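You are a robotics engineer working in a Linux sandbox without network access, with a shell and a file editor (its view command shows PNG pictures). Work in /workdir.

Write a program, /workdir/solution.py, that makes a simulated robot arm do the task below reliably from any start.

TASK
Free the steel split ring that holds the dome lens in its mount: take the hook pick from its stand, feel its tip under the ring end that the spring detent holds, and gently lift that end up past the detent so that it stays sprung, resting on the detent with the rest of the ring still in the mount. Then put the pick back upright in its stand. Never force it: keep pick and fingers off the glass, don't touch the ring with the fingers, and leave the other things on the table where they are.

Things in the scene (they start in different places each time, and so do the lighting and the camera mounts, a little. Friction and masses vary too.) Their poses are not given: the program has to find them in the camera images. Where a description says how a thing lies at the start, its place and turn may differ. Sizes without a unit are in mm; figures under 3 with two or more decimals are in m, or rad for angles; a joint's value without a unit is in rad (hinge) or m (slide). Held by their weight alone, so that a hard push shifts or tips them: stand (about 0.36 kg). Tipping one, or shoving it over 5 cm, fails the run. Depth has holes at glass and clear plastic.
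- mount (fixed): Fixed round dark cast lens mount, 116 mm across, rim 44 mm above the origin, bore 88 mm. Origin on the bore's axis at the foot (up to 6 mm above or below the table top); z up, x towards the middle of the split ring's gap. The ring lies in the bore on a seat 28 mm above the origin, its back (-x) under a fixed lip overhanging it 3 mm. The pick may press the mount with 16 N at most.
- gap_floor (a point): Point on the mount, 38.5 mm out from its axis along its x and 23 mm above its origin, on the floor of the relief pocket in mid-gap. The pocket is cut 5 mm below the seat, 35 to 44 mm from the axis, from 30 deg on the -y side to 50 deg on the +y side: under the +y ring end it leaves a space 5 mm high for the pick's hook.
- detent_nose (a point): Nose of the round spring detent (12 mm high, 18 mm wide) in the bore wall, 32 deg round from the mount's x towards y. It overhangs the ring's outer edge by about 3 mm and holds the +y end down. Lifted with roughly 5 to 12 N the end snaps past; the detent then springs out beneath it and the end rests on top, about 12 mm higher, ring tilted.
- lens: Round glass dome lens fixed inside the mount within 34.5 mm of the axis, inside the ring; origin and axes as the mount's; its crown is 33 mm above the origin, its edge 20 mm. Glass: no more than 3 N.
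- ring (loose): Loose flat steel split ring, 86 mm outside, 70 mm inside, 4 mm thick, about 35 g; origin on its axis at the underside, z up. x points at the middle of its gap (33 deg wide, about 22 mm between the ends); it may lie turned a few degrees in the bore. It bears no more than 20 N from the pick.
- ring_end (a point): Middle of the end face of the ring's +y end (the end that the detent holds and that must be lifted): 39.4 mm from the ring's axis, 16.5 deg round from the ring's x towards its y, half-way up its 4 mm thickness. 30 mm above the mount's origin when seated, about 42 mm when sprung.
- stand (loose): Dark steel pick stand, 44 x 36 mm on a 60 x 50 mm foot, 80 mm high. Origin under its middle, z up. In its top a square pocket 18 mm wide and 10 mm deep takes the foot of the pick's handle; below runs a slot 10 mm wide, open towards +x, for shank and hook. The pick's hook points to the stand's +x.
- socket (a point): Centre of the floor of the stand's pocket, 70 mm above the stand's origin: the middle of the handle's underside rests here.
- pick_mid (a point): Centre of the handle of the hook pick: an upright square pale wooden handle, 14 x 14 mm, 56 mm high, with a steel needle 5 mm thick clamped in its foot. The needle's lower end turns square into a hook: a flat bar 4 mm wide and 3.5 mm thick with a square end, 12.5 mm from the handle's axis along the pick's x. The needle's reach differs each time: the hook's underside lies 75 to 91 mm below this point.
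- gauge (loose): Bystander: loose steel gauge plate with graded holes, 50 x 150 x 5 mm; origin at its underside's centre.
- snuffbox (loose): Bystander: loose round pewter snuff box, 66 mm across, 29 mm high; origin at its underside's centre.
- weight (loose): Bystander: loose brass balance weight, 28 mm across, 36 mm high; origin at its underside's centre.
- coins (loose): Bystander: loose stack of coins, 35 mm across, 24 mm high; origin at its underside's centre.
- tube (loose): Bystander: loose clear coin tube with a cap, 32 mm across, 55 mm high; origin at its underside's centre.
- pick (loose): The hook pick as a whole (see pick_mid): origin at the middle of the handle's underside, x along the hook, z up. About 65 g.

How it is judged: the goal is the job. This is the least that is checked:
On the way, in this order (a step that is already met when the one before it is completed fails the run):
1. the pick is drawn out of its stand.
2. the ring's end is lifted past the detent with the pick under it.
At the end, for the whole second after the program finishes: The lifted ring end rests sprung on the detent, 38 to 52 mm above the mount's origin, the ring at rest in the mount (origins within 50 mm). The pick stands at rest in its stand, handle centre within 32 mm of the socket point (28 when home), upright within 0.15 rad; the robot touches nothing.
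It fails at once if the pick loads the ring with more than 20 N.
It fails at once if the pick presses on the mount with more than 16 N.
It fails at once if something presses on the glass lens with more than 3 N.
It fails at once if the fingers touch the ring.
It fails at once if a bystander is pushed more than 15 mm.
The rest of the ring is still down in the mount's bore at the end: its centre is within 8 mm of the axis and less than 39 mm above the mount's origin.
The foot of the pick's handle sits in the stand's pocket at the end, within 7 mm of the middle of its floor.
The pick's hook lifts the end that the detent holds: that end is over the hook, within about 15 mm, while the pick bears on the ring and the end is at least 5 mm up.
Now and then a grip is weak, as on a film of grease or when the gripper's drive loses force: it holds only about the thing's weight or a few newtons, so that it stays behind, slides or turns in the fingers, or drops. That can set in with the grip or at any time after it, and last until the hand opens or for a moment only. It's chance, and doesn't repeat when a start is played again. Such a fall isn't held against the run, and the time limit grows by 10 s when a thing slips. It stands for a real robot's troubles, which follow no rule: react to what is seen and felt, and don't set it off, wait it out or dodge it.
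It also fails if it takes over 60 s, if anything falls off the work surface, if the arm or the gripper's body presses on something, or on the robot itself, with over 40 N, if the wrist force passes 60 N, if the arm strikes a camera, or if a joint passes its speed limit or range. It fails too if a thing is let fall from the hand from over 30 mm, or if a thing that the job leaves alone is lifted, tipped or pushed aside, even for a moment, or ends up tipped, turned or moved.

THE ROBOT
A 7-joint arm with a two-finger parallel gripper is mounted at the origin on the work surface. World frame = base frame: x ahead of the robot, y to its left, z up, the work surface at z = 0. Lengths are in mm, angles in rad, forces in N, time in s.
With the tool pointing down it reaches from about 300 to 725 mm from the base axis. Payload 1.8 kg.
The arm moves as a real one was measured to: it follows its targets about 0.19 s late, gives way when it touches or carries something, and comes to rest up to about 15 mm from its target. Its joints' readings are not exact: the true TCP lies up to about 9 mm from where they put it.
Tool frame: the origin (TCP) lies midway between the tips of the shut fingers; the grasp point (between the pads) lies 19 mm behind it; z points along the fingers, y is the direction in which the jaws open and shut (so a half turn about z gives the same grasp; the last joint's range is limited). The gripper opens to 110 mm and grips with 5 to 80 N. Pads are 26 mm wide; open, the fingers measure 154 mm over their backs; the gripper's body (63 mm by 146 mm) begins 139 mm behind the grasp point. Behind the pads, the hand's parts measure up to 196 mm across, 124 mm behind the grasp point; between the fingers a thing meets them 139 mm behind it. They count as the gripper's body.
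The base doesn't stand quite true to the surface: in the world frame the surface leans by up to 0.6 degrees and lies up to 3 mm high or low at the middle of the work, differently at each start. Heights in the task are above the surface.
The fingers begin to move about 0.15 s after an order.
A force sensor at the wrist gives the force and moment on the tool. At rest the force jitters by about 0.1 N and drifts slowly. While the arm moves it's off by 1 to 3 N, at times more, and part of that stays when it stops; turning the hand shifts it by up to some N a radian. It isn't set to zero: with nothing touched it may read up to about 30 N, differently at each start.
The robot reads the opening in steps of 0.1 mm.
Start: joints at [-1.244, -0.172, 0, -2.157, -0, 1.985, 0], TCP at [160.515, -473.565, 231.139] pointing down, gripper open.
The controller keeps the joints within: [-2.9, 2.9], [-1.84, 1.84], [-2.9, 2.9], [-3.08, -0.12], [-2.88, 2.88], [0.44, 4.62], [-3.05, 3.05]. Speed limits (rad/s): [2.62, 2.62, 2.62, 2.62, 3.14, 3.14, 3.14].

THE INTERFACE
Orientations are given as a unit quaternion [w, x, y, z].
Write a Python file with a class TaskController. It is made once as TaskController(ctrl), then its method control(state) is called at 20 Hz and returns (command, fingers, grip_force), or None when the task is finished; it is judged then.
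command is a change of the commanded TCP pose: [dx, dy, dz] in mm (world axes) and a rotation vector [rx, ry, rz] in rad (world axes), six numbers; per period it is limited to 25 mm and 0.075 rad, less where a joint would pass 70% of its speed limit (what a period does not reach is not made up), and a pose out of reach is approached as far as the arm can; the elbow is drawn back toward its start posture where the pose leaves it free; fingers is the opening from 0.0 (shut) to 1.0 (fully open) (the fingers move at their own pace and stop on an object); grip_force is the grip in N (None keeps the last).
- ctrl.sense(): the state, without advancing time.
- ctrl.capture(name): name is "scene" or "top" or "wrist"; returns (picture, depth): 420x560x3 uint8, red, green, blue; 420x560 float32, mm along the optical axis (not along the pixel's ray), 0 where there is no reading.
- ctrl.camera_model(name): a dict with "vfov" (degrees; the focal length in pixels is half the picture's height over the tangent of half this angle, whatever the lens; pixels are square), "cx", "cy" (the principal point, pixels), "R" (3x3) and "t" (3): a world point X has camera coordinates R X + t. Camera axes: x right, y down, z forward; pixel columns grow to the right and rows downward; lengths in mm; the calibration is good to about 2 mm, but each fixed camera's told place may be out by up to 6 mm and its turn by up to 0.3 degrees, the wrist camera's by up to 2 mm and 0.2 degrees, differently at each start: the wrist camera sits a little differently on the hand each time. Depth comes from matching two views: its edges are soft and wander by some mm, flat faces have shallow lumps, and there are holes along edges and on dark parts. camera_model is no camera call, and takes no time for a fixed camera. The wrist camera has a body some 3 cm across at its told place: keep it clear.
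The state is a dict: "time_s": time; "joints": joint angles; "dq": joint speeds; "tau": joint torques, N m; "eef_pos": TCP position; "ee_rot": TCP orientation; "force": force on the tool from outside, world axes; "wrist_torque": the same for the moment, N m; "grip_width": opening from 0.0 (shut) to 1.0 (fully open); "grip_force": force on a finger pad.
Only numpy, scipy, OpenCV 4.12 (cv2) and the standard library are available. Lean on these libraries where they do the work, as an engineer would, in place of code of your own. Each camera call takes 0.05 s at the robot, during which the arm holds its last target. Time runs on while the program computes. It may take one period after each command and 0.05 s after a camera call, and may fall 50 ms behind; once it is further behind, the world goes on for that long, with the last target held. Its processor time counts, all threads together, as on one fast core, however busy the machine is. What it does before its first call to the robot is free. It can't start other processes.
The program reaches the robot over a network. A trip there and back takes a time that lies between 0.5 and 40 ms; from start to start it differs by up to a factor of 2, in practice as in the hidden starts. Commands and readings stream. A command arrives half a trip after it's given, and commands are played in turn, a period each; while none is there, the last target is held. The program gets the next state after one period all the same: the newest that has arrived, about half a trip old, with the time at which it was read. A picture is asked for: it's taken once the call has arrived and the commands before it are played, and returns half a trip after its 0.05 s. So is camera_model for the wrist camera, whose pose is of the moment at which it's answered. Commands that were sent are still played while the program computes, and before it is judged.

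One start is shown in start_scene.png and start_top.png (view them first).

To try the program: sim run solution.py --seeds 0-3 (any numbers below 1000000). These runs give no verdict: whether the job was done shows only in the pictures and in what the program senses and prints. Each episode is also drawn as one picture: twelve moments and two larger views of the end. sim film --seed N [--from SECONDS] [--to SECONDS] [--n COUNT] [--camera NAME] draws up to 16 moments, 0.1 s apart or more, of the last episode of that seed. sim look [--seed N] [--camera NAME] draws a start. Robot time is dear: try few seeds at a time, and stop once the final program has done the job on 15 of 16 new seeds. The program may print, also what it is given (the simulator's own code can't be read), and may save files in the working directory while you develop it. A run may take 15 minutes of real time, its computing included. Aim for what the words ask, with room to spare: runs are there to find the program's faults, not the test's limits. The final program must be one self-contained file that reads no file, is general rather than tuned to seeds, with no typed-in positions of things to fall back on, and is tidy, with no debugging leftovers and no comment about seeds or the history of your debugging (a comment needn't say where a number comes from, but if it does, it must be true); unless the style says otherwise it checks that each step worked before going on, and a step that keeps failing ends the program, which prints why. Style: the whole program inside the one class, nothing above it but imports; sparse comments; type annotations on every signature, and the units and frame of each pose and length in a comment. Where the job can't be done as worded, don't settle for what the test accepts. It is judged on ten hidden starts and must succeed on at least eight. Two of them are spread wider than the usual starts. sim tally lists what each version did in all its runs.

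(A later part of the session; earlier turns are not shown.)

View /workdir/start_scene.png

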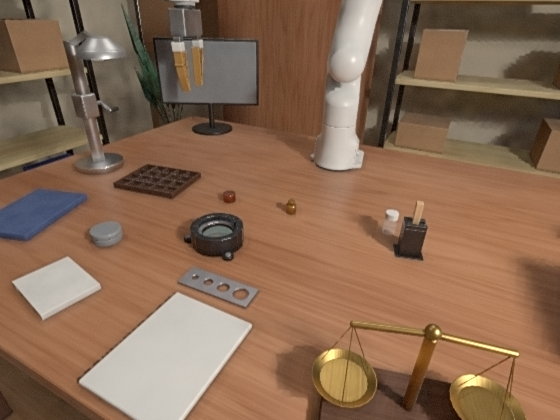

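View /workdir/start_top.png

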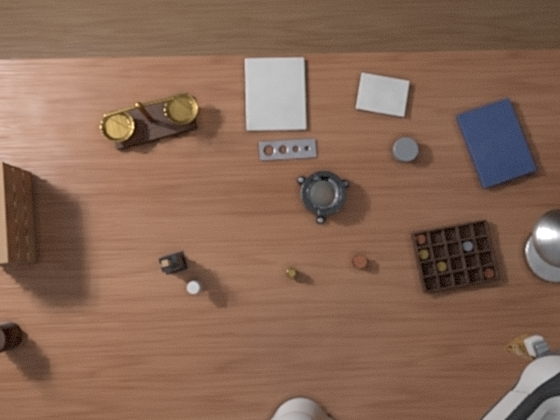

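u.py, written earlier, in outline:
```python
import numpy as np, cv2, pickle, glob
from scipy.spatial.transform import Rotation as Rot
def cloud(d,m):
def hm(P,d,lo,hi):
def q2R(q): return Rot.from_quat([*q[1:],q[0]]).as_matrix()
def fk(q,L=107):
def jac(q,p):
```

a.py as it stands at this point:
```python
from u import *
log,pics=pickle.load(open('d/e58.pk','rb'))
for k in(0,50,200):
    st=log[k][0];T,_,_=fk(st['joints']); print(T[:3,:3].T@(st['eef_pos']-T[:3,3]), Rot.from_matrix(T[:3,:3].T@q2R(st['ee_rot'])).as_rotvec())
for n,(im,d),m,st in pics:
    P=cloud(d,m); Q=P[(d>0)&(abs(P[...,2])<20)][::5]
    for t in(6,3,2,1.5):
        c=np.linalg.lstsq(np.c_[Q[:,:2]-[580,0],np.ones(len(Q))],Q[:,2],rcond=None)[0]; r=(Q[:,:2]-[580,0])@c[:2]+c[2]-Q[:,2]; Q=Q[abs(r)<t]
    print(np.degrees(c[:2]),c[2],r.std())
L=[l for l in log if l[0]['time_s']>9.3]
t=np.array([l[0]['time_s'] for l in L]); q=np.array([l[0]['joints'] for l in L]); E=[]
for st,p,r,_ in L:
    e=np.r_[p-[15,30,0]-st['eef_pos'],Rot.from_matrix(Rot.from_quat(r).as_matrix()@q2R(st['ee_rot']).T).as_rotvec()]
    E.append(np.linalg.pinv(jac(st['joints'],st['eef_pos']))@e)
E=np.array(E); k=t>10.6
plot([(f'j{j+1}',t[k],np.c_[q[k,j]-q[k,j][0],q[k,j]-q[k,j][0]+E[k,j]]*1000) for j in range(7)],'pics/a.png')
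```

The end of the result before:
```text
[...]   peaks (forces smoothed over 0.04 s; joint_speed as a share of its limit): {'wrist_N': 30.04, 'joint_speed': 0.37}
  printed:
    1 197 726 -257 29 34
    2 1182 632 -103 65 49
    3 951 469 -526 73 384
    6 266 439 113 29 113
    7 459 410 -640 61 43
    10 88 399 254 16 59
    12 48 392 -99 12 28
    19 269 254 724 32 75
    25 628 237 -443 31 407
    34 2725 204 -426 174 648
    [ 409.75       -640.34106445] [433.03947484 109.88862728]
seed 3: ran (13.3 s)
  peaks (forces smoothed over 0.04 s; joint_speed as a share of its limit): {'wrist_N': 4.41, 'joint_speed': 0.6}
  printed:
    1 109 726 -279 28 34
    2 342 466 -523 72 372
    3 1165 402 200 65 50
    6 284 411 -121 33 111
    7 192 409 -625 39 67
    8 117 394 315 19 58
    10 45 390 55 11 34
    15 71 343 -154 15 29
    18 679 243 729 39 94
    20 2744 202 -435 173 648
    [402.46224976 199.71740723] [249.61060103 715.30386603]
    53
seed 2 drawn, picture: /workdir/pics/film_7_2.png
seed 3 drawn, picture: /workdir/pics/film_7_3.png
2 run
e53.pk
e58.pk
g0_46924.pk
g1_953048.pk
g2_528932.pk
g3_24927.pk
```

```bash
cd /workdir; cat > a.py <<'E'
from u import *
log,pics=pickle.load(open('d/e53.pk','rb'))
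L=[l for l in log if l[0]['time_s']>4.3]
t=np.array([l[0]['time_s'] for l in L]); q=np.array([l[0]['joints'] for l in L]); tau=np.array([l[0]['tau'] for l in L]); E=[]
for st,p,r,_ in L:
    e=np.r_[p-[.27,-.5,.85]-st['eef_pos'],Rot.from_matrix(Rot.from_quat(r).as_matrix()@q2R(st['ee_rot']).T).as_rotvec()]
    E.append(np.linalg.pinv(jac(st['joints'],st['eef_pos']))@e)
E=np.array(E); k=t>5.3
plot([(f'j{j+1}',t[k],np.c_[q[k,j]-q[k,j][0],q[k,j]-q[k,j][0]+E[k,j],E[k,j],(tau[k,j]-tau[k,j].mean())*.01]*1000) for j in range(7)]+[('F',t[k],[l[0]['force']-L[30][0]['force'] for l,kk in zip(L,k) if kk])],'pics/a.png')
print(q[-1]); print(np.diff(t)[-20:])
for i in range(len(t)):
    if k[i] and i%2==0: print('%.2f'%t[i],(E[i]*1e3).round(1),(L[i][0]['dq']*1e3).round(0))
E
python3 a.py
```

View /workdir/pics/a.png

```text
[ 0.404 -0.25   0.062 -2.524  0.004  2.284  0.449]
[0.05 0.05 0.05 0.05 0.05 0.05 0.05 0.05 0.05 0.05 0.05 0.05 0.05 0.05 0.05 0.05 0.05 0.05 0.05 0.05]
5.33 [  0.1  -3.7  11.2 -13.7  -5.7  24.4  16.3] [ 231.   48. -223.   -0. -113.   11.   87.]
5.49 [  0.6  -0.5  12.6 -17.1  -3.8  29.   19.2] [ 147.   34. -136.    0.  -62.    8.   55.]
5.59 [  1.7   1.2  13.9 -20.1  -1.1  32.5  21.8] [ 169.   41. -160.   -0.  -68.   11.   74.]
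5.69 [  2.5   2.2  14.7 -22.5   0.1  34.9  23.2] [ 202.   53. -182.  -13.  -66.   31.   91.]
5.79 [  2.8   2.5  14.9 -23.7   0.3  35.9  23.9] [ 213.   61. -180.  -25.  -62.   45.   96.]
5.89 [  2.8   2.3  14.6 -23.8   0.1  36.   24.2] [ 214.   62. -177.  -32.  -56.   49.   96.]
5.99 [  2.8   2.   14.3 -23.7  -0.2  36.   24.3] [ 211.   60. -178.  -29.  -51.   49.   94.]
6.09 [  2.8   1.7  14.  -23.6  -0.5  36.   24.5] [ 206.   57. -175.  -30.  -45.   46.   89.]
6.19 [  2.8   1.6  13.9 -23.6  -0.8  36.2  24.7] [ 200.   54. -168.  -26.  -43.   46.   86.]
6.29 [  2.9   1.6  13.8 -23.7  -1.   36.4  24.9] [ 195.   48. -163.  -24.  -37.   43.   81.]
6.39 [  2.9   1.6  13.7 -23.7  -1.3  36.7  25.1] [ 191.   48. -160.  -27.  -34.   44.   80.]
6.49 [  2.9   1.8  13.6 -23.8  -1.5  36.9  25.3] [ 183.   44. -154.  -28.  -29.   44.   78.]
6.59 [  2.2   0.8  12.7 -22.5  -3.4  35.3  24. ] [ 179.   42. -152.  -27.  -29.   46.   75.]
6.69 [  0.8  -1.1  11.2 -20.   -7.1  31.8  21.5] [ 175.   44. -149.  -28.  -29.   42.   70.]
6.79 [ -0.3  -2.8  10.  -18.2  -9.4  29.4  19.8] [ 163.   33. -148.  -11.  -43.   22.   57.]
6.89 [ -0.6  -3.8   9.4 -17.7 -10.3  28.7  19.2] [ 151.   22. -152.    1.  -53.    8.   46.]
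6.99 [ -2.   -6.    8.2 -15.4 -14.2  25.1  16.6] [ 144.   16. -148.    1.  -51.    5.   39.]
7.09 [ -3.2  -7.7   7.1 -13.1 -17.5  21.9  14.7] [ 137.    8. -145.    1.  -64.    0.   29.]
7.19 [ -3.9  -8.4   6.4 -10.9 -19.1  18.9  13.8] [ 128.   -1. -146.   -0.  -75.   -0.   16.]
7.29 [ -4.1  -9.1   6.2  -8.6 -19.8  16.   13.7] [ 118.   -3. -148.   -1.  -78.    3.    9.]
7.39 [ -4.1  -9.8   6.2  -6.4 -20.3  13.   14. ] [ 112.   -1. -143.    1.  -74.   -1.    5.]
7.49 [ -4.1 -10.7   6.2  -4.1 -20.6  10.   14.4] [ 107.   -0. -135.    0.  -76.   -3.    4.]
7.59 [ -4.1 -11.5   6.1  -1.8 -20.9   7.   14.7] [ 103.    2. -128.   -0.  -76.    2.    2.]
7.69 [ -4.2 -12.4   6.    0.1 -21.    3.9  14.9] [  97.    0. -124.   10.  -73.    2.    2.]
7.79 [ -4.3 -13.4   5.7   1.  -21.2   0.8  15. ] [  92.   -0. -120.   17.  -70.   -1.    4.]
7.89 [ -4.3 -14.3   5.6   1.4 -21.4  -2.2  14.9] [  88.   -0. -114.   22.  -70.   -1.    0.]
7.99 [ -4.4 -15.3   5.5   1.5 -21.5  -5.3  15. ] [  85.    2. -110.   24.  -67.   -0.    1.]
8.09 [ -4.4 -16.4   5.3   1.6 -21.6  -8.3  14.9] [  81.    1. -104.   23.  -67.   -0.   -0.]
8.19 [ -4.4 -17.4   5.2   1.8 -21.7 -11.4  14.7] [  75.    3. -100.   23.  -65.    1.   -0.]
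8.29 [ -4.5 -18.5   5.    2.  -21.7 -14.5  14.5] [ 74.  -1. -98.  21. -67.  -1.  -1.]
8.39 [ -4.4 -19.5   4.9   2.3 -21.8 -17.6  14.1] [ 71.   1. -94.  22. -65.  -2.   1.]
8.49 [ -4.5 -20.7   4.6   2.5 -21.8 -20.7  13.6] [ 66.  -1. -89.  21. -64.  -0.  -0.]
8.59 [ -4.4 -21.8   4.5   2.7 -21.8 -23.8  12.9] [ 63.  -2. -86.  23. -60.   1.   0.]
8.69 [ -4.4 -22.9   4.2   2.9 -21.7 -26.9  12.2] [ 62.   2. -83.  23. -60.  -1.   1.]
8.79 [ -4.4 -24.    4.    3.1 -21.7 -30.   11.4] [ 57.  -0. -79.  22. -58.   2.   1.]
8.89 [ -4.3 -24.8   3.8   3.4 -21.6 -33.1  10.5] [ 54.  -6. -75.  22. -59.  -1.   0.]
8.99 [ -4.3 -25.3   3.6   3.9 -21.5 -35.8   9.5] [ 51.  -7. -71.  23. -57. -10.   1.]
9.09 [ -4.3 -25.5   3.4   4.1 -21.4 -36.9   8.3] [ 48. -12. -71.  23. -56. -26.  -1.]
9.19 [ -4.2 -25.3   3.1   4.2 -21.2 -37.    7.1] [ 47. -13. -69.  25. -53. -30.  -0.]
9.29 [ -3.4 -24.3   3.5   3.  -19.3 -35.3   7.1] [ 44. -12. -65.  28. -56. -29.  -3.]
9.39 [ -2.  -22.5   4.3   0.4 -15.8 -32.    8.5] [ 41. -14. -62.  27. -49. -27.  -1.]
9.49 [ -1.  -21.1   5.1  -1.5 -13.8 -29.7   9.7] [ 43. -10. -55.  14. -26. -14.  -1.]
9.59 [ -0.7 -20.4   5.6  -2.2 -13.2 -28.9  11. ] [ 47.  -2. -49.   3. -21.  -4.  -2.]
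9.69 [ 12.6  -6.2  16.1 -28.2  19.3   2.   39.4] [ 47.   2. -46.   1. -16.  -1.   0.]
9.79 [ 12.2  -6.   16.1 -28.2  18.9   2.2  40.5] [ 53.  -0. -41.  -2.   0.   2.  23.]
9.89 [ 10.   -5.8  11.5 -23.9  17.2   2.5  28.4] [111.  12.   1. -70.   1.  -3. 155.]
9.99 [  5.8  -6.3   4.8 -17.1  15.3   2.9  16.9] [100.  13.  -1. -55.   1.  -0. 102.]
10.09 [ 11.2   2.5   7.3 -28.3  33.6  22.3  27.1] [ 65.   4. -29. -20.   2.  -1.  46.]
10.19 [ 10.6   2.5   6.7 -27.4  32.2  22.5  25.6] [ 45.   2. -49.  -7.   0.  -0.  42.]
10.29 [  9.1   1.1   5.4 -23.9  26.2  22.9  18.7] [ 76.  31. -24. -51.  42.  -2.  78.]
10.39 [  6.6  -1.9   2.6 -19.4  22.6  23.2  12.7] [ 68.  35. -24. -33.   7.  -2.  59.]
10.49 [  5.1  -4.4   0.8 -17.4  21.   23.4   9.4] [ 55.  22. -35.  -8.   0.   1.  26.]
10.59 [ 14.8   6.8   7.8 -34.9  44.5  47.7  27. ] [ 38.   2. -44.   2.   2.   2.   6.]
10.69 [ 14.8   6.7   8.4 -34.9  43.1  47.8  27.2] [ 42.   2. -42.  -7.  32.   8.  33.]
10.79 [ 11.5   4.7   7.3 -29.5  31.   41.   20.4] [ 90.  47.  -5. -83. 100. 102.  79.]
10.89 [  7.2   0.1   3.3 -22.   24.1  33.   13.4] [ 81.  53.  -9. -59.  27.  66.  69.]
10.99 [  4.9  -3.8   0.7 -18.4  21.7  29.    9.1] [ 58.  30. -30. -15.  -2.  21.  37.]
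11.09 [-10.7 -25.5  -9.8   6.6 -17.6  -9.3 -16.3] [ 37.   8. -43.   1.   1.   3.   7.]
11.19 [-26.  -45.9 -19.2  32.2 -58.1 -48.  -40.5] [ 19.  -2. -48.   2.   2.  -8.  -2.]
11.29 [-19.9 -42.6 -15.6  25.7 -44.4 -46.5 -34.4] [   1.  -49. -175.  155. -295.   -0. -126.]
11.39 [ -9.  -32.8  -6.9   9.1 -25.  -38.8 -21. ] [ -20.  -85. -161.  174. -128.  -98. -117.]
11.49 [ -2.8 -23.8  -0.   -3.1 -18.3 -29.3 -11. ] [ -4. -69. -74.  78. -47. -71. -61.]
11.59 [ -1.  -18.5   1.9  -6.5 -15.8 -25.4  -7.9] [  2. -33.  -3.   1. -18. -10.  -6.]
11.69 [ 12.7  -3.3  11.2 -32.7  19.    7.7  18.5] [  3.  -0.   1.  -1. -12. -12.  -2.]
11.79 [ 12.8  -3.3  11.  -32.7  19.6   8.5  18.6] [ 7. -0. -2. -8. -0.  9.  0.]
11.89 [ 10.8  -3.4   9.1 -26.9  18.7   8.7  17.8] [ 70.  15.  -0. -87.   3.  -2.  34.]
```

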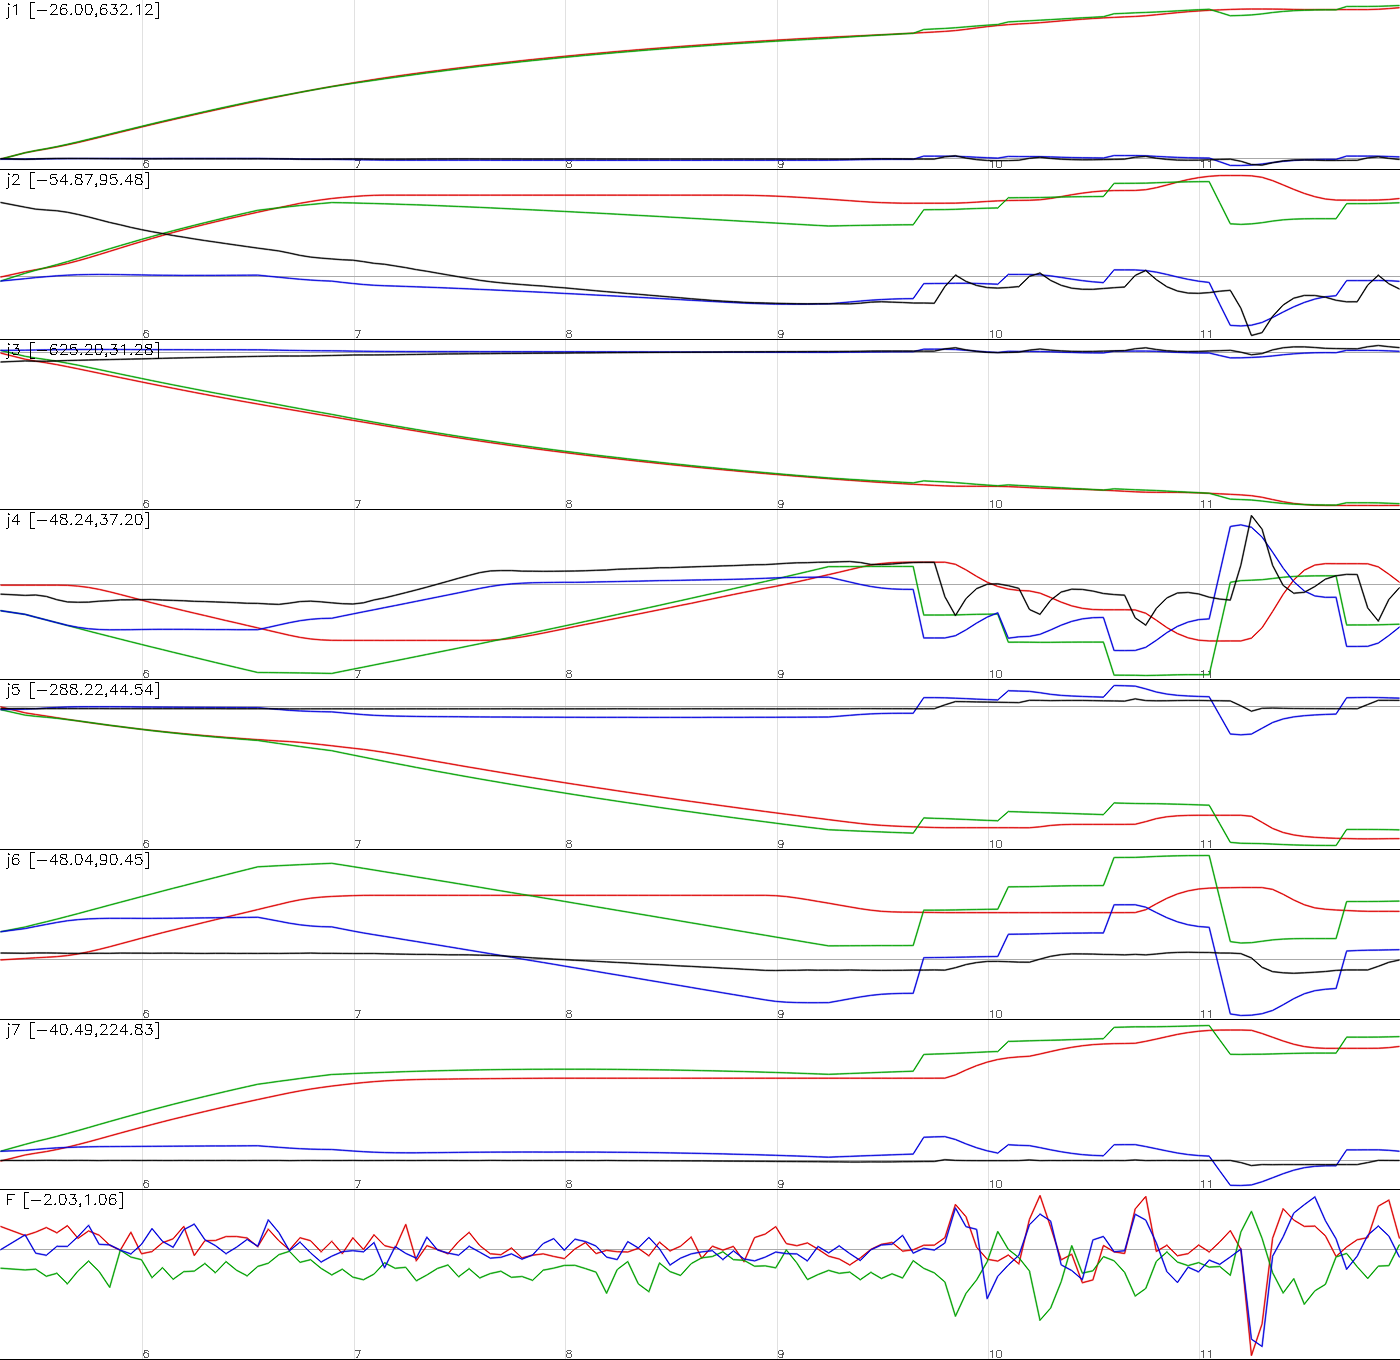

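```bash
cd /workdir; cat > a.py <<'E'
from u import *
from scipy.optimize import least_squares
log,pics=pickle.load(open('d/e53.pk','rb'))
L=[l for l in log if l[0]['time_s']>8.5]
t=np.array([l[0]['time_s'] for l in L]); q=np.array([l[0]['joints'] for l in L]); dq=np.array([l[0]['dq'] for l in L]); tau=np.array([l[0]['tau'] for l in L]); E=[]
for st,p,r,_ in L:
    e=np.r_[p-[.27,-.5,.85]-st['eef_pos'],Rot.from_matrix(Rot.from_quat(r).as_matrix()@q2R(st['ee_rot']).T).as_rotvec()]
    E.append(np.linalg.pinv(jac(st['joints'],st['eef_pos']))@e)
C=q+np.array(E); k=t>9
for j in range(7):
    best=None
    for d in np.arange(.05,.25,.005):
        e=np.interp(t-d,t,C[:,j])-q[:,j]
        A=np.c_[e,-dq[:,j],np.ones(len(t)),q[:,1],q[:,3],q[:,2]][k]
        c=np.linalg.lstsq(A,tau[k,j],rcond=None)[0]; r=(A@c-tau[k,j]).std()
        if best is None or r<best[0]: best=(r,d,c)
    print(j+1,best)
print(np.c_[t,tau][18:60])
E
python3 a.py
```

```text
1 (np.float64(0.2206308106164835), np.float64(0.10999999999999997), array([ 92.348,   3.579, 169.987,  88.664,  58.713,  12.718]))
2 (np.float64(0.19210158192393637), np.float64(0.11499999999999998), array([146.916,  23.137,  59.012,  23.653,  29.431,   4.39 ]))
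3 (np.float64(0.24888475968584062), np.float64(0.10999999999999997), array([120.334,   4.434,  50.001,  22.949,  17.39 , -21.969]))
4 (np.float64(0.12703560858317328), np.float64(0.12499999999999996), array([147.718,  16.091, -44.063, -23.712, -24.657,  -1.292]))
5 (np.float64(0.0340423806005316), np.float64(0.12499999999999996), array([52.077,  5.711, -1.294, -3.439, -0.437, -2.517]))
6 (np.float64(0.06864468068371242), np.float64(0.17999999999999994), array([ 20.557,   1.109, -47.672, -14.79 , -18.32 ,   0.566]))
7 (np.float64(0.05791386588942279), np.float64(0.11999999999999997), array([ 20.999,   1.941, -53.124, -21.882, -18.902,  -0.016]))
[[  9.442   1.123 -23.367  -1.437  23.336  -0.157   1.664   0.114]
 [  9.492   1.129 -23.332  -1.397  23.33   -0.17    1.654   0.108]
 [  9.542   1.097 -23.364  -1.406  23.361  -0.176   1.659   0.114]
 [  9.592   1.069 -23.399  -1.417  23.406  -0.171   1.667   0.148]
 [  9.642   1.039 -23.45   -1.438  23.44   -0.179   1.683   0.154]
 [  9.692   1.012 -23.451  -1.448  23.449  -0.184   1.682   0.179]
 [  9.742   0.996 -23.472  -1.452  23.45   -0.173   1.696   0.187]
 [  9.792   1.927 -21.905  -0.54   21.615   0.623   1.678   0.478]
 [  9.842   2.345 -20.82   -0.084  20.609   1.308   1.886   0.364]
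 [  9.892   1.424 -21.415  -0.954  21.515   1.28    2.161   0.34 ]
 [  9.942   0.768 -21.799  -1.568  22.045   1.236   2.332   0.326]
 [  9.992   0.449 -21.996  -1.957  22.279   1.205   2.431   0.324]
 [ 10.042   0.33  -22.045  -2.076  22.302   1.165   2.433   0.33 ]
 [ 10.092   0.394 -21.993  -2.008  22.204   1.128   2.409   0.323]
 [ 10.142   0.551 -21.9    -1.841  22.064   1.092   2.369   0.337]
 [ 10.192   1.316 -20.94   -1.054  20.93    1.568   2.362   0.434]
 [ 10.242   1.747 -20.632  -0.595  20.674   1.555   2.632   0.322]
 [ 10.292   1.266 -21.322  -1.042  21.429   1.51    2.874   0.345]
 [ 10.342   0.945 -21.787  -1.367  21.862   1.531   3.017   0.335]
 [ 10.392   0.759 -22.056  -1.55   22.015   1.54    3.084   0.349]
 [ 10.442   0.698 -22.156  -1.597  22.004   1.546   3.081   0.34 ]
 [ 10.492   0.719 -22.163  -1.564  21.917   1.501   3.069   0.337]
 [ 10.542   0.789 -22.088  -1.463  21.784   1.467   3.033   0.335]
 [ 10.592   0.881 -22.011  -1.351  21.728   1.44    3.023   0.341]
 [ 10.642   0.966 -21.947  -1.26   21.695   1.409   2.997   0.34 ]
 [ 10.692   1.772 -20.854  -0.479  20.484   1.869   3.038   0.443]
 [ 10.742   2.111 -20.392  -0.093  20.097   1.514   3.      0.332]
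 [ 10.792   1.36  -21.253  -0.807  20.989   1.468   3.073   0.348]
 [ 10.842   0.867 -21.92   -1.301  21.552   1.486   3.163   0.353]
 [ 10.892   0.596 -22.318  -1.551  21.811   1.518   3.21    0.344]
 [ 10.942   0.529 -22.512  -1.627  21.842   1.54    3.227   0.339]
 [ 10.992   0.561 -22.539  -1.568  21.762   1.542   3.207   0.342]
 [ 11.042   0.695 -22.472  -1.422  21.589   1.508   3.201   0.338]
 [ 11.092   0.836 -22.341  -1.269  21.49    1.478   3.161   0.346]
 [ 11.142   0.961 -22.254  -1.119  21.435   1.439   3.154   0.357]
 [ 11.192   0.106 -23.943  -1.888  23.304   0.425   3.105   0.003]
 [ 11.242  -1.231 -26.499  -2.953  25.952  -0.684   2.73   -0.497]
 [ 11.292  -1.489 -26.229  -2.473  25.221  -0.093   1.928  -0.327]
 [ 11.342  -0.497 -24.696  -0.952  23.286  -0.041   1.547  -0.348]
 [ 11.392   0.255 -23.632  -0.076  22.211  -0.096   1.444  -0.332]
 [ 11.442   0.617 -22.996   0.279  21.803  -0.131   1.405  -0.326]
 [ 11.492   0.653 -22.735   0.292  21.849  -0.15    1.446  -0.325]]
```

```bash
cd /workdir; cat >> u.py <<'E'
Q0=np.array([-1.244,-.172,0,-2.157,0,1.985,0])
def tcp(q):
    T,_,_=fk(q); return T[:3,3]+T[:3,2]*348.3,T[:3,:3]
def ikstep(q,p,R,k=.02):
    for it in range(3):
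        P,Rr=tcp(q); J=jac(q,P); J[:3]/=1000; Ji=np.linalg.pinv(J)
        e=np.r_[(p-P)/1000,Rot.from_matrix(R@Rr.T).as_rotvec()]
        q=q+Ji@e+(k*(np.eye(7)-Ji@J)@(Q0-q) if it==0 else 0)
    return q
def jfl(q,L=107):
    T,_,_=fk(q); J=jac(q,T[:3,3]+T[:3,2]*L); J[:3]/=1000; return J
def gravreg(q):
    T=np.eye(4); Ts=[]
    for (a,d,al),t in zip(DH,q):
        ca,sa=(1,0) if al==0 else (0,al); c,s=np.cos(t),np.sin(t)
        T=T@np.array([[c,-s,0,a/1e3],[s*ca,c*ca,-sa,-d*sa/1e3],[s*sa,c*sa,ca,d*ca/1e3],[0,0,0,1]]); Ts.append(T)
    Y=np.zeros((7,28))
    for j in range(7):
        w=np.cross([0,0,1],Ts[j][:3,2])*9.81
        for i in range(j,7):
            Y[j,4*i]=w@(Ts[i][:3,3]-Ts[j][:3,3]); Y[j,4*i+1:4*i+4]=w@Ts[i][:3,:3]
    return Y
E
cat > a.py <<'E'
from u import *
log,pics=pickle.load(open('d/e53.pk','rb'))
t=np.array([l[0]['time_s'] for l in log]); q=np.array([l[0]['joints'] for l in log]); dq=np.array([l[0]['dq'] for l in log]); tau=np.array([l[0]['tau'] for l in log])
p0,R0=tcp(Q0); off=p0-log[0][0]['eef_pos']; Ro=R0@q2R(log[0][0]['ee_rot']).T
for kk in(.015,.02,.025,.03):
    c=Q0.copy(); C=[]
    for st,p,r,_ in log: c=ikstep(c,p+off,Rot.from_quat(r).as_matrix()@Ro,kk); C.append(c)
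    C=np.array(C); print(kk,(C-q)[[60,80,100,120,150,180,220]][:,[0,2,4]].ravel())
    if kk==.02: C2=C
C=C2; k=np.where(t>5.5)[0]
for d in(.1,.12,.14):
  for L in (107,200,348):
    A=[];b=[]
    Cd=np.array([np.interp(t-d,t,C[:,j]) for j in range(7)]).T
    for i in k:
        J=jfl(q[i],L); e=Cd[i]-q[i]; v=dq[i]
        A.append(np.c_[J[:3].T@J[:3]@e,J[3:].T@J[3:]@e,np.diag(e),-J[:3].T@J[:3]@v,-J[3:].T@J[3:]@v,-np.diag(v),gravreg(q[i]),np.eye(7)]); b.append(tau[i])
    A=np.vstack(A);b=np.hstack(b); c=np.linalg.lstsq(A,b,rcond=1e-7)[0]; print(d,L,(A@c-b).reshape(-1,7).std(0),c[:18].round(1))
E
python3 a.py
```

```text
0.015 [ 0.03  -0.152  0.183 -0.24   0.103  0.193 -0.41   0.394  0.329 -0.551  0.555  0.357 -0.688  0.68   0.341 -0.745  0.724  0.339 -0.809  0.748  0.3  ]
0.02 [ 0.034 -0.124  0.138 -0.184  0.065  0.133 -0.337  0.331  0.249 -0.469  0.479  0.281 -0.613  0.609  0.281 -0.687  0.669  0.297 -0.771  0.711  0.274]
0.025 [ 0.035 -0.101  0.101 -0.138  0.031  0.086 -0.278  0.278  0.194 -0.411  0.424  0.233 -0.569  0.566  0.25  -0.658  0.641  0.278 -0.755  0.696  0.265]
0.03 [ 0.035 -0.081  0.07  -0.1    0.001  0.05  -0.233  0.236  0.155 -0.372  0.385  0.204 -0.543  0.541  0.233 -0.644  0.628  0.269 -0.749  0.691  0.261]
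0.1 107 [0.245 0.2   0.248 0.223 0.149 0.081 0.108] [238.1  18.5   2.6  21.1  -1.8  25.   28.7  30.7   6.6  13.7   1.    4.7   8.9   3.8   5.7   2.   -0.2   2. ]
0.1 200 [0.261 0.194 0.272 0.221 0.16  0.085 0.116] [205.1  19.1   4.8  23.8  -3.5  28.   23.4  32.4   5.1   8.1   1.    6.1  10.3   3.7   6.7   2.2  -0.5   1.7]
0.1 348 [0.285 0.184 0.316 0.219 0.167 0.092 0.116] [147.6  17.3   6.8  32.9  -4.7  37.9  18.6  34.1   4.4   1.2   1.4   7.3  12.4   3.4   8.4   2.5  -0.9   1.1]
0.12 107 [0.236 0.144 0.237 0.09  0.075 0.09  0.104] [306.1  19.    2.4  22.3  -1.5  36.5  35.6  30.6  10.8  28.    1.1   4.8   8.8   3.3   7.3   2.9  -0.2   2.9]
0.12 200 [0.257 0.142 0.266 0.093 0.082 0.099 0.111] [264.3  20.1   5.   26.   -3.8  40.   29.7  31.8   9.2  21.1   1.2   6.2  10.2   3.1   7.8   3.2  -0.4   2.6]
0.12 348 [0.29  0.133 0.319 0.101 0.088 0.105 0.107] [182.5  18.5   7.3  40.7  -5.6  55.4  24.   32.3   8.5   9.4   1.7   7.2  13.1   2.7   9.9   3.1  -0.8   2. ]
0.14 107 [0.271 0.237 0.272 0.213 0.147 0.102 0.117] [315.3  20.1   2.4  32.4  -3.1  56.3  33.3  27.9  12.1  29.7   2.1   4.8   9.4   2.7   9.5   1.1  -0.5   2.5]
0.14 200 [0.291 0.234 0.296 0.218 0.148 0.112 0.121] [265.9  21.2   4.9  38.7  -5.5  61.9  27.8  28.3  10.6  22.2   2.2   6.   11.    2.4   9.9   1.3  -0.7   2.3]
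0.14 348 [0.319 0.227 0.339 0.227 0.152 0.114 0.115] [172.6  19.6   6.7  57.7  -7.2  81.2  22.8  27.7  10.2   9.4   2.8   6.4  14.1   1.9  12.    1.   -1.    1.7]
```

```bash
cd /workdir; cat > b.py <<'E'
from u import *
for f in('e53','e58'):
  log,pics=pickle.load(open(f'd/{f}.pk','rb'))
  for l in log[:260:12]:
    st=l[0];q=st['joints'];J=jfl(q); n=np.linalg.svd(J)[2][-1]; n*=np.sign(n[2]); print('%.1f'%st['time_s'],q,n,'%.3f'%(n@st['dq']), '%.3f'%((n@st['dq'])/(-n[2]*q[2])))
E
python3 b.py
```

```text
0.0 [-1.244 -0.173  0.    -2.156  0.     1.985  0.   ] [-0.717 -0.     0.678  0.     0.127 -0.    -0.1  ] -0.000 0.233
0.7 [-1.199 -0.332  0.039 -2.33   0.005  1.977 -0.008] [-0.705 -0.009  0.645  0.     0.227 -0.001 -0.189] -0.028 1.112
1.3 [-0.833 -1.103  0.267 -2.805  0.233  1.626  0.091] [-0.623 -0.143  0.458  0.027  0.383 -0.13  -0.466] -0.009 0.075
1.9 [-0.306 -1.378  0.778 -2.752  0.745  1.508  0.512] [-0.514 -0.468  0.203  0.07   0.332 -0.441 -0.406] -0.520 3.299
2.5 [-0.473 -0.873  1.369 -2.153  0.826  1.817  0.789] [ 0.187  0.634  0.087 -0.066 -0.509  0.426  0.331] 0.465 -3.896
3.1 [-0.802 -0.753  1.679 -1.797  0.782  1.824  0.837] [-0.072  0.568  0.386 -0.06  -0.555  0.353  0.296] 0.081 -0.126
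3.7 [-0.612 -0.637  1.391 -2.114  0.643  1.923  0.522] [ 0.209  0.61   0.03  -0.063 -0.564  0.334  0.387] 0.333 -8.057
4.3 [-0.458 -0.486  0.878 -2.451  0.437  2.074  0.165] [-0.584 -0.315  0.505  0.036  0.414 -0.164 -0.326] -0.472 1.065
4.9 [-0.312 -0.368  0.779 -2.521  0.332  2.221  0.221] [-0.619 -0.212  0.596  0.023  0.362 -0.094 -0.276] -0.409 0.880
5.6 [-0.169 -0.313  0.64  -2.525  0.256  2.245  0.278] [-0.65  -0.144  0.638  0.015  0.303 -0.059 -0.232] -0.257 0.629
6.2 [-0.046 -0.279  0.534 -2.539  0.223  2.27   0.333] [-0.663 -0.105  0.659  0.012  0.267 -0.044 -0.203] -0.280 0.795
6.8 [ 0.064 -0.252  0.441 -2.554  0.202  2.295  0.378] [-0.671 -0.076  0.672  0.009  0.241 -0.035 -0.183] -0.233 0.785
7.4 [ 0.145 -0.246  0.353 -2.555  0.165  2.298  0.395] [-0.675 -0.059  0.676  0.007  0.231 -0.027 -0.175] -0.190 0.794
8.0 [ 0.204 -0.246  0.279 -2.549  0.121  2.298  0.396] [-0.676 -0.046  0.677  0.005  0.228 -0.02  -0.173] -0.147 0.779
8.6 [ 0.248 -0.246  0.221 -2.535  0.082  2.298  0.396] [-0.678 -0.036  0.677  0.004  0.226 -0.013 -0.171] -0.114 0.761
9.2 [ 0.28  -0.25   0.175 -2.521  0.047  2.293  0.396] [-0.68  -0.029  0.676  0.002  0.226 -0.008 -0.171] -0.089 0.755
9.8 [ 0.306 -0.254  0.142 -2.513  0.027  2.283  0.396] [-0.681 -0.024  0.674  0.001  0.227 -0.004 -0.172] -0.067 0.700
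10.4 [ 0.353 -0.246  0.13  -2.537  0.034  2.283  0.448] [-0.68  -0.021  0.678  0.001  0.22  -0.005 -0.167] -0.072 0.818
11.0 [ 0.39  -0.23   0.114 -2.555  0.053  2.303  0.474] [-0.681 -0.017  0.683  0.002  0.21  -0.008 -0.159] -0.067 0.864
11.6 [ 0.396 -0.25   0.062 -2.514  0.006  2.286  0.446] [-0.682 -0.01   0.676  0.     0.223 -0.001 -0.169] -0.006 0.151
0.0 [-1.244 -0.173  0.    -2.156 -0.     1.985  0.   ] [-0.717 -0.     0.678 -0.     0.127  0.    -0.1  ] 0.001 -5.726
0.7 [-1.183 -0.251  0.061 -2.248  0.008  1.985  0.   ] [-0.713 -0.011  0.663  0.     0.179 -0.001 -0.145] -0.021 0.528
1.3 [-0.808 -0.557  0.325 -2.509  0.175  1.97   0.083] [-0.66  -0.114  0.577  0.014  0.349 -0.06  -0.304] -0.192 1.024
1.9 [-0.456 -0.324  0.62  -2.294  0.177  2.036  0.281] [-0.685 -0.153  0.617  0.01   0.276 -0.043 -0.219] -0.402 1.052
2.5 [-0.22   0.133  0.638 -1.911 -0.074  2.038  0.442] [-0.676  0.067  0.716  0.002 -0.13  -0.007  0.09 ] -0.311 0.680
3.1 [-0.089  0.149  0.504 -1.885 -0.075  2.03   0.442] [-0.675  0.056  0.717  0.002 -0.134 -0.008  0.092] -0.164 0.454
3.7 [ 0.005  0.205  0.397 -1.872 -0.08   2.053  0.442] [-0.664  0.057  0.715  0.003 -0.176 -0.011  0.119] -0.215 0.758
4.3 [ 0.084  0.261  0.313 -1.841 -0.085  2.077  0.442] [-0.651  0.055  0.711  0.003 -0.218 -0.014  0.144] -0.156 0.700
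5.0 [ 0.137  0.261  0.257 -1.837 -0.085  2.076  0.36 ] [-0.652  0.045  0.712  0.003 -0.215 -0.013  0.142] -0.132 0.719
5.6 [ 0.14   0.261  0.254 -1.837 -0.085  2.077 -0.307] [-0.652  0.044  0.712  0.003 -0.215 -0.013  0.142] -0.196 1.083
6.2 [ 0.14   0.261  0.254 -1.837 -0.085  2.077 -0.976] [-0.652  0.044  0.712  0.003 -0.215 -0.013  0.142] -0.082 0.455
6.8 [ 0.168  0.261  0.225 -1.836 -0.082  2.077 -1.063] [-0.653  0.039  0.712  0.003 -0.214 -0.013  0.141] -0.117 0.727
7.5 [ 0.192  0.247  0.134 -1.851 -0.05   2.078 -1.018] [-0.659  0.022  0.713  0.002 -0.2   -0.007  0.133] -0.161 1.684
8.1 [ 0.037  0.13  -0.081 -1.989 -0.011  2.101 -0.665] [-0.688 -0.007  0.714  0.    -0.107 -0.001  0.075] 0.042 0.724
8.7 [-0.125  0.134 -0.193 -1.972  0.013  2.101 -0.373] [-0.686 -0.018  0.714 -0.    -0.113  0.001  0.078] 0.099 0.715
9.3 [-0.148  0.144 -0.169 -1.962  0.015  2.101 -0.34 ] [-0.684 -0.017  0.714 -0.    -0.12   0.001  0.083] 0.083 0.685
9.9 [-0.182  0.164 -0.139 -2.005  0.015  2.159 -0.34 ] [-0.683 -0.016  0.71  -0.    -0.14   0.002  0.097] 0.069 0.702
10.5 [-0.21   0.181 -0.115 -2.073  0.015  2.238 -0.34 ] [-0.682 -0.014  0.704 -0.    -0.162  0.002  0.113] 0.053 0.655
11.2 [-0.23   0.181 -0.094 -2.073  0.015  2.238 -0.34 ] [-0.682 -0.012  0.704 -0.    -0.162  0.002  0.113] 0.037 0.552
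11.8 [-0.245  0.181 -0.077 -2.073  0.015  2.24  -0.34 ] [-0.682 -0.01   0.704 -0.    -0.162  0.002  0.112] 0.034 0.618
12.4 [-0.256  0.181 -0.064 -2.07   0.015  2.24  -0.34 ] [-0.682 -0.008  0.704 -0.    -0.162  0.002  0.112] 0.026 0.573
13.0 [-0.266  0.182 -0.054 -2.067  0.015  2.24  -0.34 ] [-0.682 -0.007  0.704 -0.    -0.163  0.002  0.113] 0.022 0.578
```

```bash
cd /workdir; sed -i 's/def ikstep(q,p,R,k=.02)/def ikstep(q,p,R,k=.04,w=np.array([0,0,1,0,0,0,0]))/; s/@(Q0-q) if it==0/@(w*(Q0-q)) if it==0/' u.py
sed -i 's/(.015,.02,.025,.03)/(.03,.04,.05)/; s/kk==.02/kk==.04/' a.py; python3 a.py
```

```text
0.03 [-0.018 -0.321  0.437 -0.547  0.186  0.586 -0.767  0.531  0.876 -0.974  0.749  1.003 -1.23   0.95   1.099 -1.409  1.037  1.185 -1.573  1.084  1.248]
0.04 [-0.024 -0.334  0.455 -0.576  0.18   0.623 -0.8    0.519  0.928 -1.016  0.732  1.069 -1.296  0.917  1.195 -1.523  0.97   1.323 -1.779  0.932  1.46 ]
0.05 [-0.029 -0.346  0.472 -0.606  0.171  0.66  -0.838  0.503  0.982 -1.067  0.703  1.143 -1.389  0.853  1.31  -1.714  0.818  1.501 -2.183  0.57   1.764]
0.1 107 [0.322 0.655 0.434 0.288 0.439 0.244 0.162] [ -2.3   0.    2.9  -3.7  -5.  106.6   2.4  -1.9  -0.4 -37.8   1.9  10.5  -4.5   7.3  19.6  -8.9  -7.8  -3.3]
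0.1 200 [0.309 0.647 0.42  0.297 0.433 0.273 0.163] [  3.3  -0.2   2.3  -3.6  -6.6 105.7   3.4  -2.2  -0.9 -32.4   2.   10.1  -4.9   6.9  19.7  -7.8  -8.5  -3.6]
0.1 348 [0.317 0.625 0.41  0.297 0.412 0.302 0.173] [ 14.5  -0.3   1.7  -3.7  -8.2 100.    5.   -3.   -1.2 -19.4   2.3   7.9  -7.1   5.2  16.8  -6.1  -9.1  -3.7]
0.12 107 [0.326 0.664 0.424 0.198 0.444 0.237 0.17 ] [ -4.7   0.2   3.1  -3.6  -4.8 143.5   1.6  -1.8  -0.2 -39.7   2.1  10.8  -4.9   8.   27.1  -9.3  -7.9  -3.5]
0.12 200 [0.314 0.658 0.41  0.212 0.439 0.266 0.17 ] [ -0.2   0.    2.6  -3.5  -6.2 142.9   2.3  -2.   -0.7 -34.4   2.3  10.5  -5.4   7.6  27.3  -8.2  -8.6  -3.8]
0.12 348 [0.317 0.643 0.401 0.222 0.425 0.295 0.175] [ 10.1  -0.2   1.8  -3.6  -7.9 137.8   4.   -2.7  -1.2 -21.5   2.6   8.3  -7.6   5.7  24.5  -6.7  -9.1  -4. ]
0.14 107 [0.33  0.675 0.414 0.291 0.443 0.236 0.184] [ -8.    0.5   3.4  -3.4  -4.4 167.4   0.6  -1.7   0.2 -41.5   2.4  11.   -5.6   8.6  31.6  -9.8  -8.1  -3.6]
0.14 200 [0.317 0.672 0.399 0.305 0.439 0.265 0.181] [ -4.3   0.3   2.8  -3.3  -5.7 166.8   1.1  -1.9  -0.4 -36.3   2.5  10.8  -6.1   8.1  31.7  -8.8  -8.8  -3.9]
0.14 348 [0.316 0.663 0.389 0.318 0.431 0.294 0.183] [  5.2   0.    1.9  -3.4  -7.6 162.2   2.6  -2.5  -1.  -23.4   3.    8.5  -8.5   6.2  29.1  -7.4  -9.2  -4.3]
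```

```bash
cd /workdir; cat > b.py <<'E'
from u import *
from scipy.optimize import least_squares
D=[]
for f in('e53','e58'):
  log,pics=pickle.load(open(f'd/{f}.pk','rb'))
  A=[];b=[]
  for l in log:
    st=l[0];q=st['joints'];J=jfl(q); n=np.linalg.svd(J)[2][-1]; n*=np.sign(n[2])
    if st['time_s']>1: A.append(-n*(q-Q0)); b.append(n@st['dq'])
  D.append((np.array(A),np.array(b)))
A=np.vstack([d[0] for d in D]); b=np.hstack([d[1] for d in D])
r=least_squares(lambda w:A@w-b,np.zeros(7),loss='soft_l1',f_scale=.02); print(r.x,np.median(abs(r.fun)))
E
python3 b.py
```

```text
[-0.     1.759  0.618  2.396 -0.111 -2.842 -0.165] 0.005137050740174833
```

```bash
cd /workdir; cat > a.py <<'E'
from u import *
log,pics=pickle.load(open('d/e53.pk','rb'))
log=[l for l in log if l[0]['time_s']>8]
t=np.array([l[0]['time_s'] for l in log]); q=np.array([l[0]['joints'] for l in log]); dq=np.array([l[0]['dq'] for l in log]); tau=np.array([l[0]['tau'] for l in log])
from scipy.optimize import least_squares
def cmds(k,w):
    c=q[0].copy(); C=[]
    for st,p,r,_ in log: c=ikstep(c,p,Rot.from_quat(r).as_matrix(),k); C.append(c)
    return np.array(C)
k=np.where(t>8.4)[0]
for kk in(.036,.04,.044):
 C=cmds(kk,0); print((C-q)[[10,30,60]]*1e3)
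 for d in(.11,.12,.13):
  for L in (107,):
    A=[];b=[]
    Cd=np.array([np.interp(t-d,t,C[:,j]) for j in range(7)]).T
    for i in k:
        J=jfl(q[i],L); e=Cd[i]-q[i]; v=dq[i]
        A.append(np.c_[J[:3].T@J[:3]@e,J[3:].T@J[3:]@e,np.diag(e),-J[:3].T@J[:3]@v,-J[3:].T@J[3:]@v,-np.diag(v),gravreg(q[i]),np.eye(7),np.eye(7)*q[i,2]]); b.append(tau[i])
    A=np.vstack(A);b=np.hstack(b); c=np.linalg.lstsq(A,b,rcond=1e-5)[0]; print(kk,d,L,(A@c-b).reshape(-1,7).std(0),c[:18].round(1))
J=jfl(q[30]); K=J.T@np.diag([400,400,400,15,15,15])@J+np.diag([40,30,50,25,35,25,10]); print(K, K@np.array([13.3,14.2,10.5,-26,32.5,31,28.4])*1e-3)
E
python3 a.py
```

```text
[[ -2.815 -22.076   1.591   3.927 -22.142 -24.645  11.869]
 [ -0.288 -21.642   3.731  -0.626 -13.305 -31.629   8.835]
 [  2.928  -6.49    0.802 -17.176  21.529  26.043   6.532]]
0.036 0.11 107 [0.114 0.169 0.098 0.2   0.097 0.041 0.038] [312.2  17.8  31.2  34.3  50.3  21.5  24.2  23.7   4.1  14.3   2.3   7.   10.8   7.5   6.2   1.9   0.7   0.5]
0.036 0.12 107 [0.056 0.072 0.047 0.088 0.036 0.019 0.017] [384.4  17.4  32.5  29.3  45.9  22.2  30.5  24.8   7.3  28.4   2.1   6.    9.    6.4   6.1   3.2   1.4   1.2]
0.036 0.13 107 [0.062 0.067 0.051 0.074 0.051 0.018 0.024] [456.9  17.6  33.3  21.6  39.4  22.4  34.2  25.5   9.8  41.4   2.2   5.1   6.3   5.6   6.    3.8   1.9   1.7]
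[[  1.818 -21.801  -3.009   3.907 -23.779 -24.57   13.119]
 [  8.771 -21.265  -5.203  -0.636 -16.474 -31.592  11.268]
 [ 13.957  -6.226 -10.318 -17.226  17.949  26.223   9.228]]
0.04 0.11 107 [0.114 0.17  0.098 0.201 0.098 0.04  0.038] [331.6  17.4  24.1  27.6  39.6  15.9  24.5  24.4   4.6  14.3   2.3   6.8  10.6   7.6   6.3   1.9   0.7   0.5]
0.04 0.12 107 [0.055 0.072 0.048 0.089 0.036 0.018 0.017] [403.7  17.2  25.9  22.7  35.8  16.6  30.7  25.5   7.5  28.4   2.1   5.9   8.8   6.5   6.1   3.2   1.4   1.2]
0.04 0.13 107 [0.059 0.068 0.051 0.073 0.05  0.018 0.024] [475.6  17.5  27.2  15.2  30.5  17.   34.3  26.2   9.9  41.5   2.2   5.    6.2   5.7   6.    3.8   1.9   1.6]
[[  6.369 -21.536  -7.527   3.888 -25.383 -24.5    14.344]
 [ 17.344 -20.928 -13.656  -0.644 -19.464 -31.563  13.564]
 [ 23.85   -6.014 -20.291 -17.269  14.744  26.377  11.643]]
0.044 0.11 107 [0.115 0.171 0.1   0.201 0.099 0.039 0.039] [344.8  17.1  19.3  23.2  32.1  12.2  24.6  24.9   4.9  14.4   2.3   6.6  10.4   7.7   6.3   1.8   0.7   0.5]
0.044 0.12 107 [0.055 0.073 0.052 0.09  0.036 0.018 0.016] [417.1  17.   21.2  18.1  28.8  12.8  30.7  26.    7.8  28.6   2.2   5.6   8.6   6.6   6.1   3.1   1.4   1.2]
0.044 0.13 107 [0.057 0.069 0.053 0.073 0.049 0.018 0.024] [488.8  17.3  22.7  10.7  24.5  13.2  34.3  26.7  10.   41.6   2.2   4.8   6.    5.8   6.    3.8   2.    1.6]
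[[132.465  -1.081  91.25    3.286  -5.445  -0.006 -14.995]
 [ -1.081 121.281   1.903 -86.564   1.362 -28.913  -0.176]
 [ 91.25    1.903 141.12   -0.112  -8.056  -1.044 -14.602]
 [  3.286 -86.564  -0.112 149.786   0.15   42.858  -0.35 ]
 [ -5.445   1.362  -8.056   0.15   50.219  -0.      9.81 ]
 [ -0.006 -28.913  -1.044  42.858  -0.     47.677  -0.   ]
 [-14.995  -0.176 -14.602  -0.35    9.81   -0.     25.   ]] [ 2.016  3.121  2.016 -3.758  1.769 -0.058  0.683]
```

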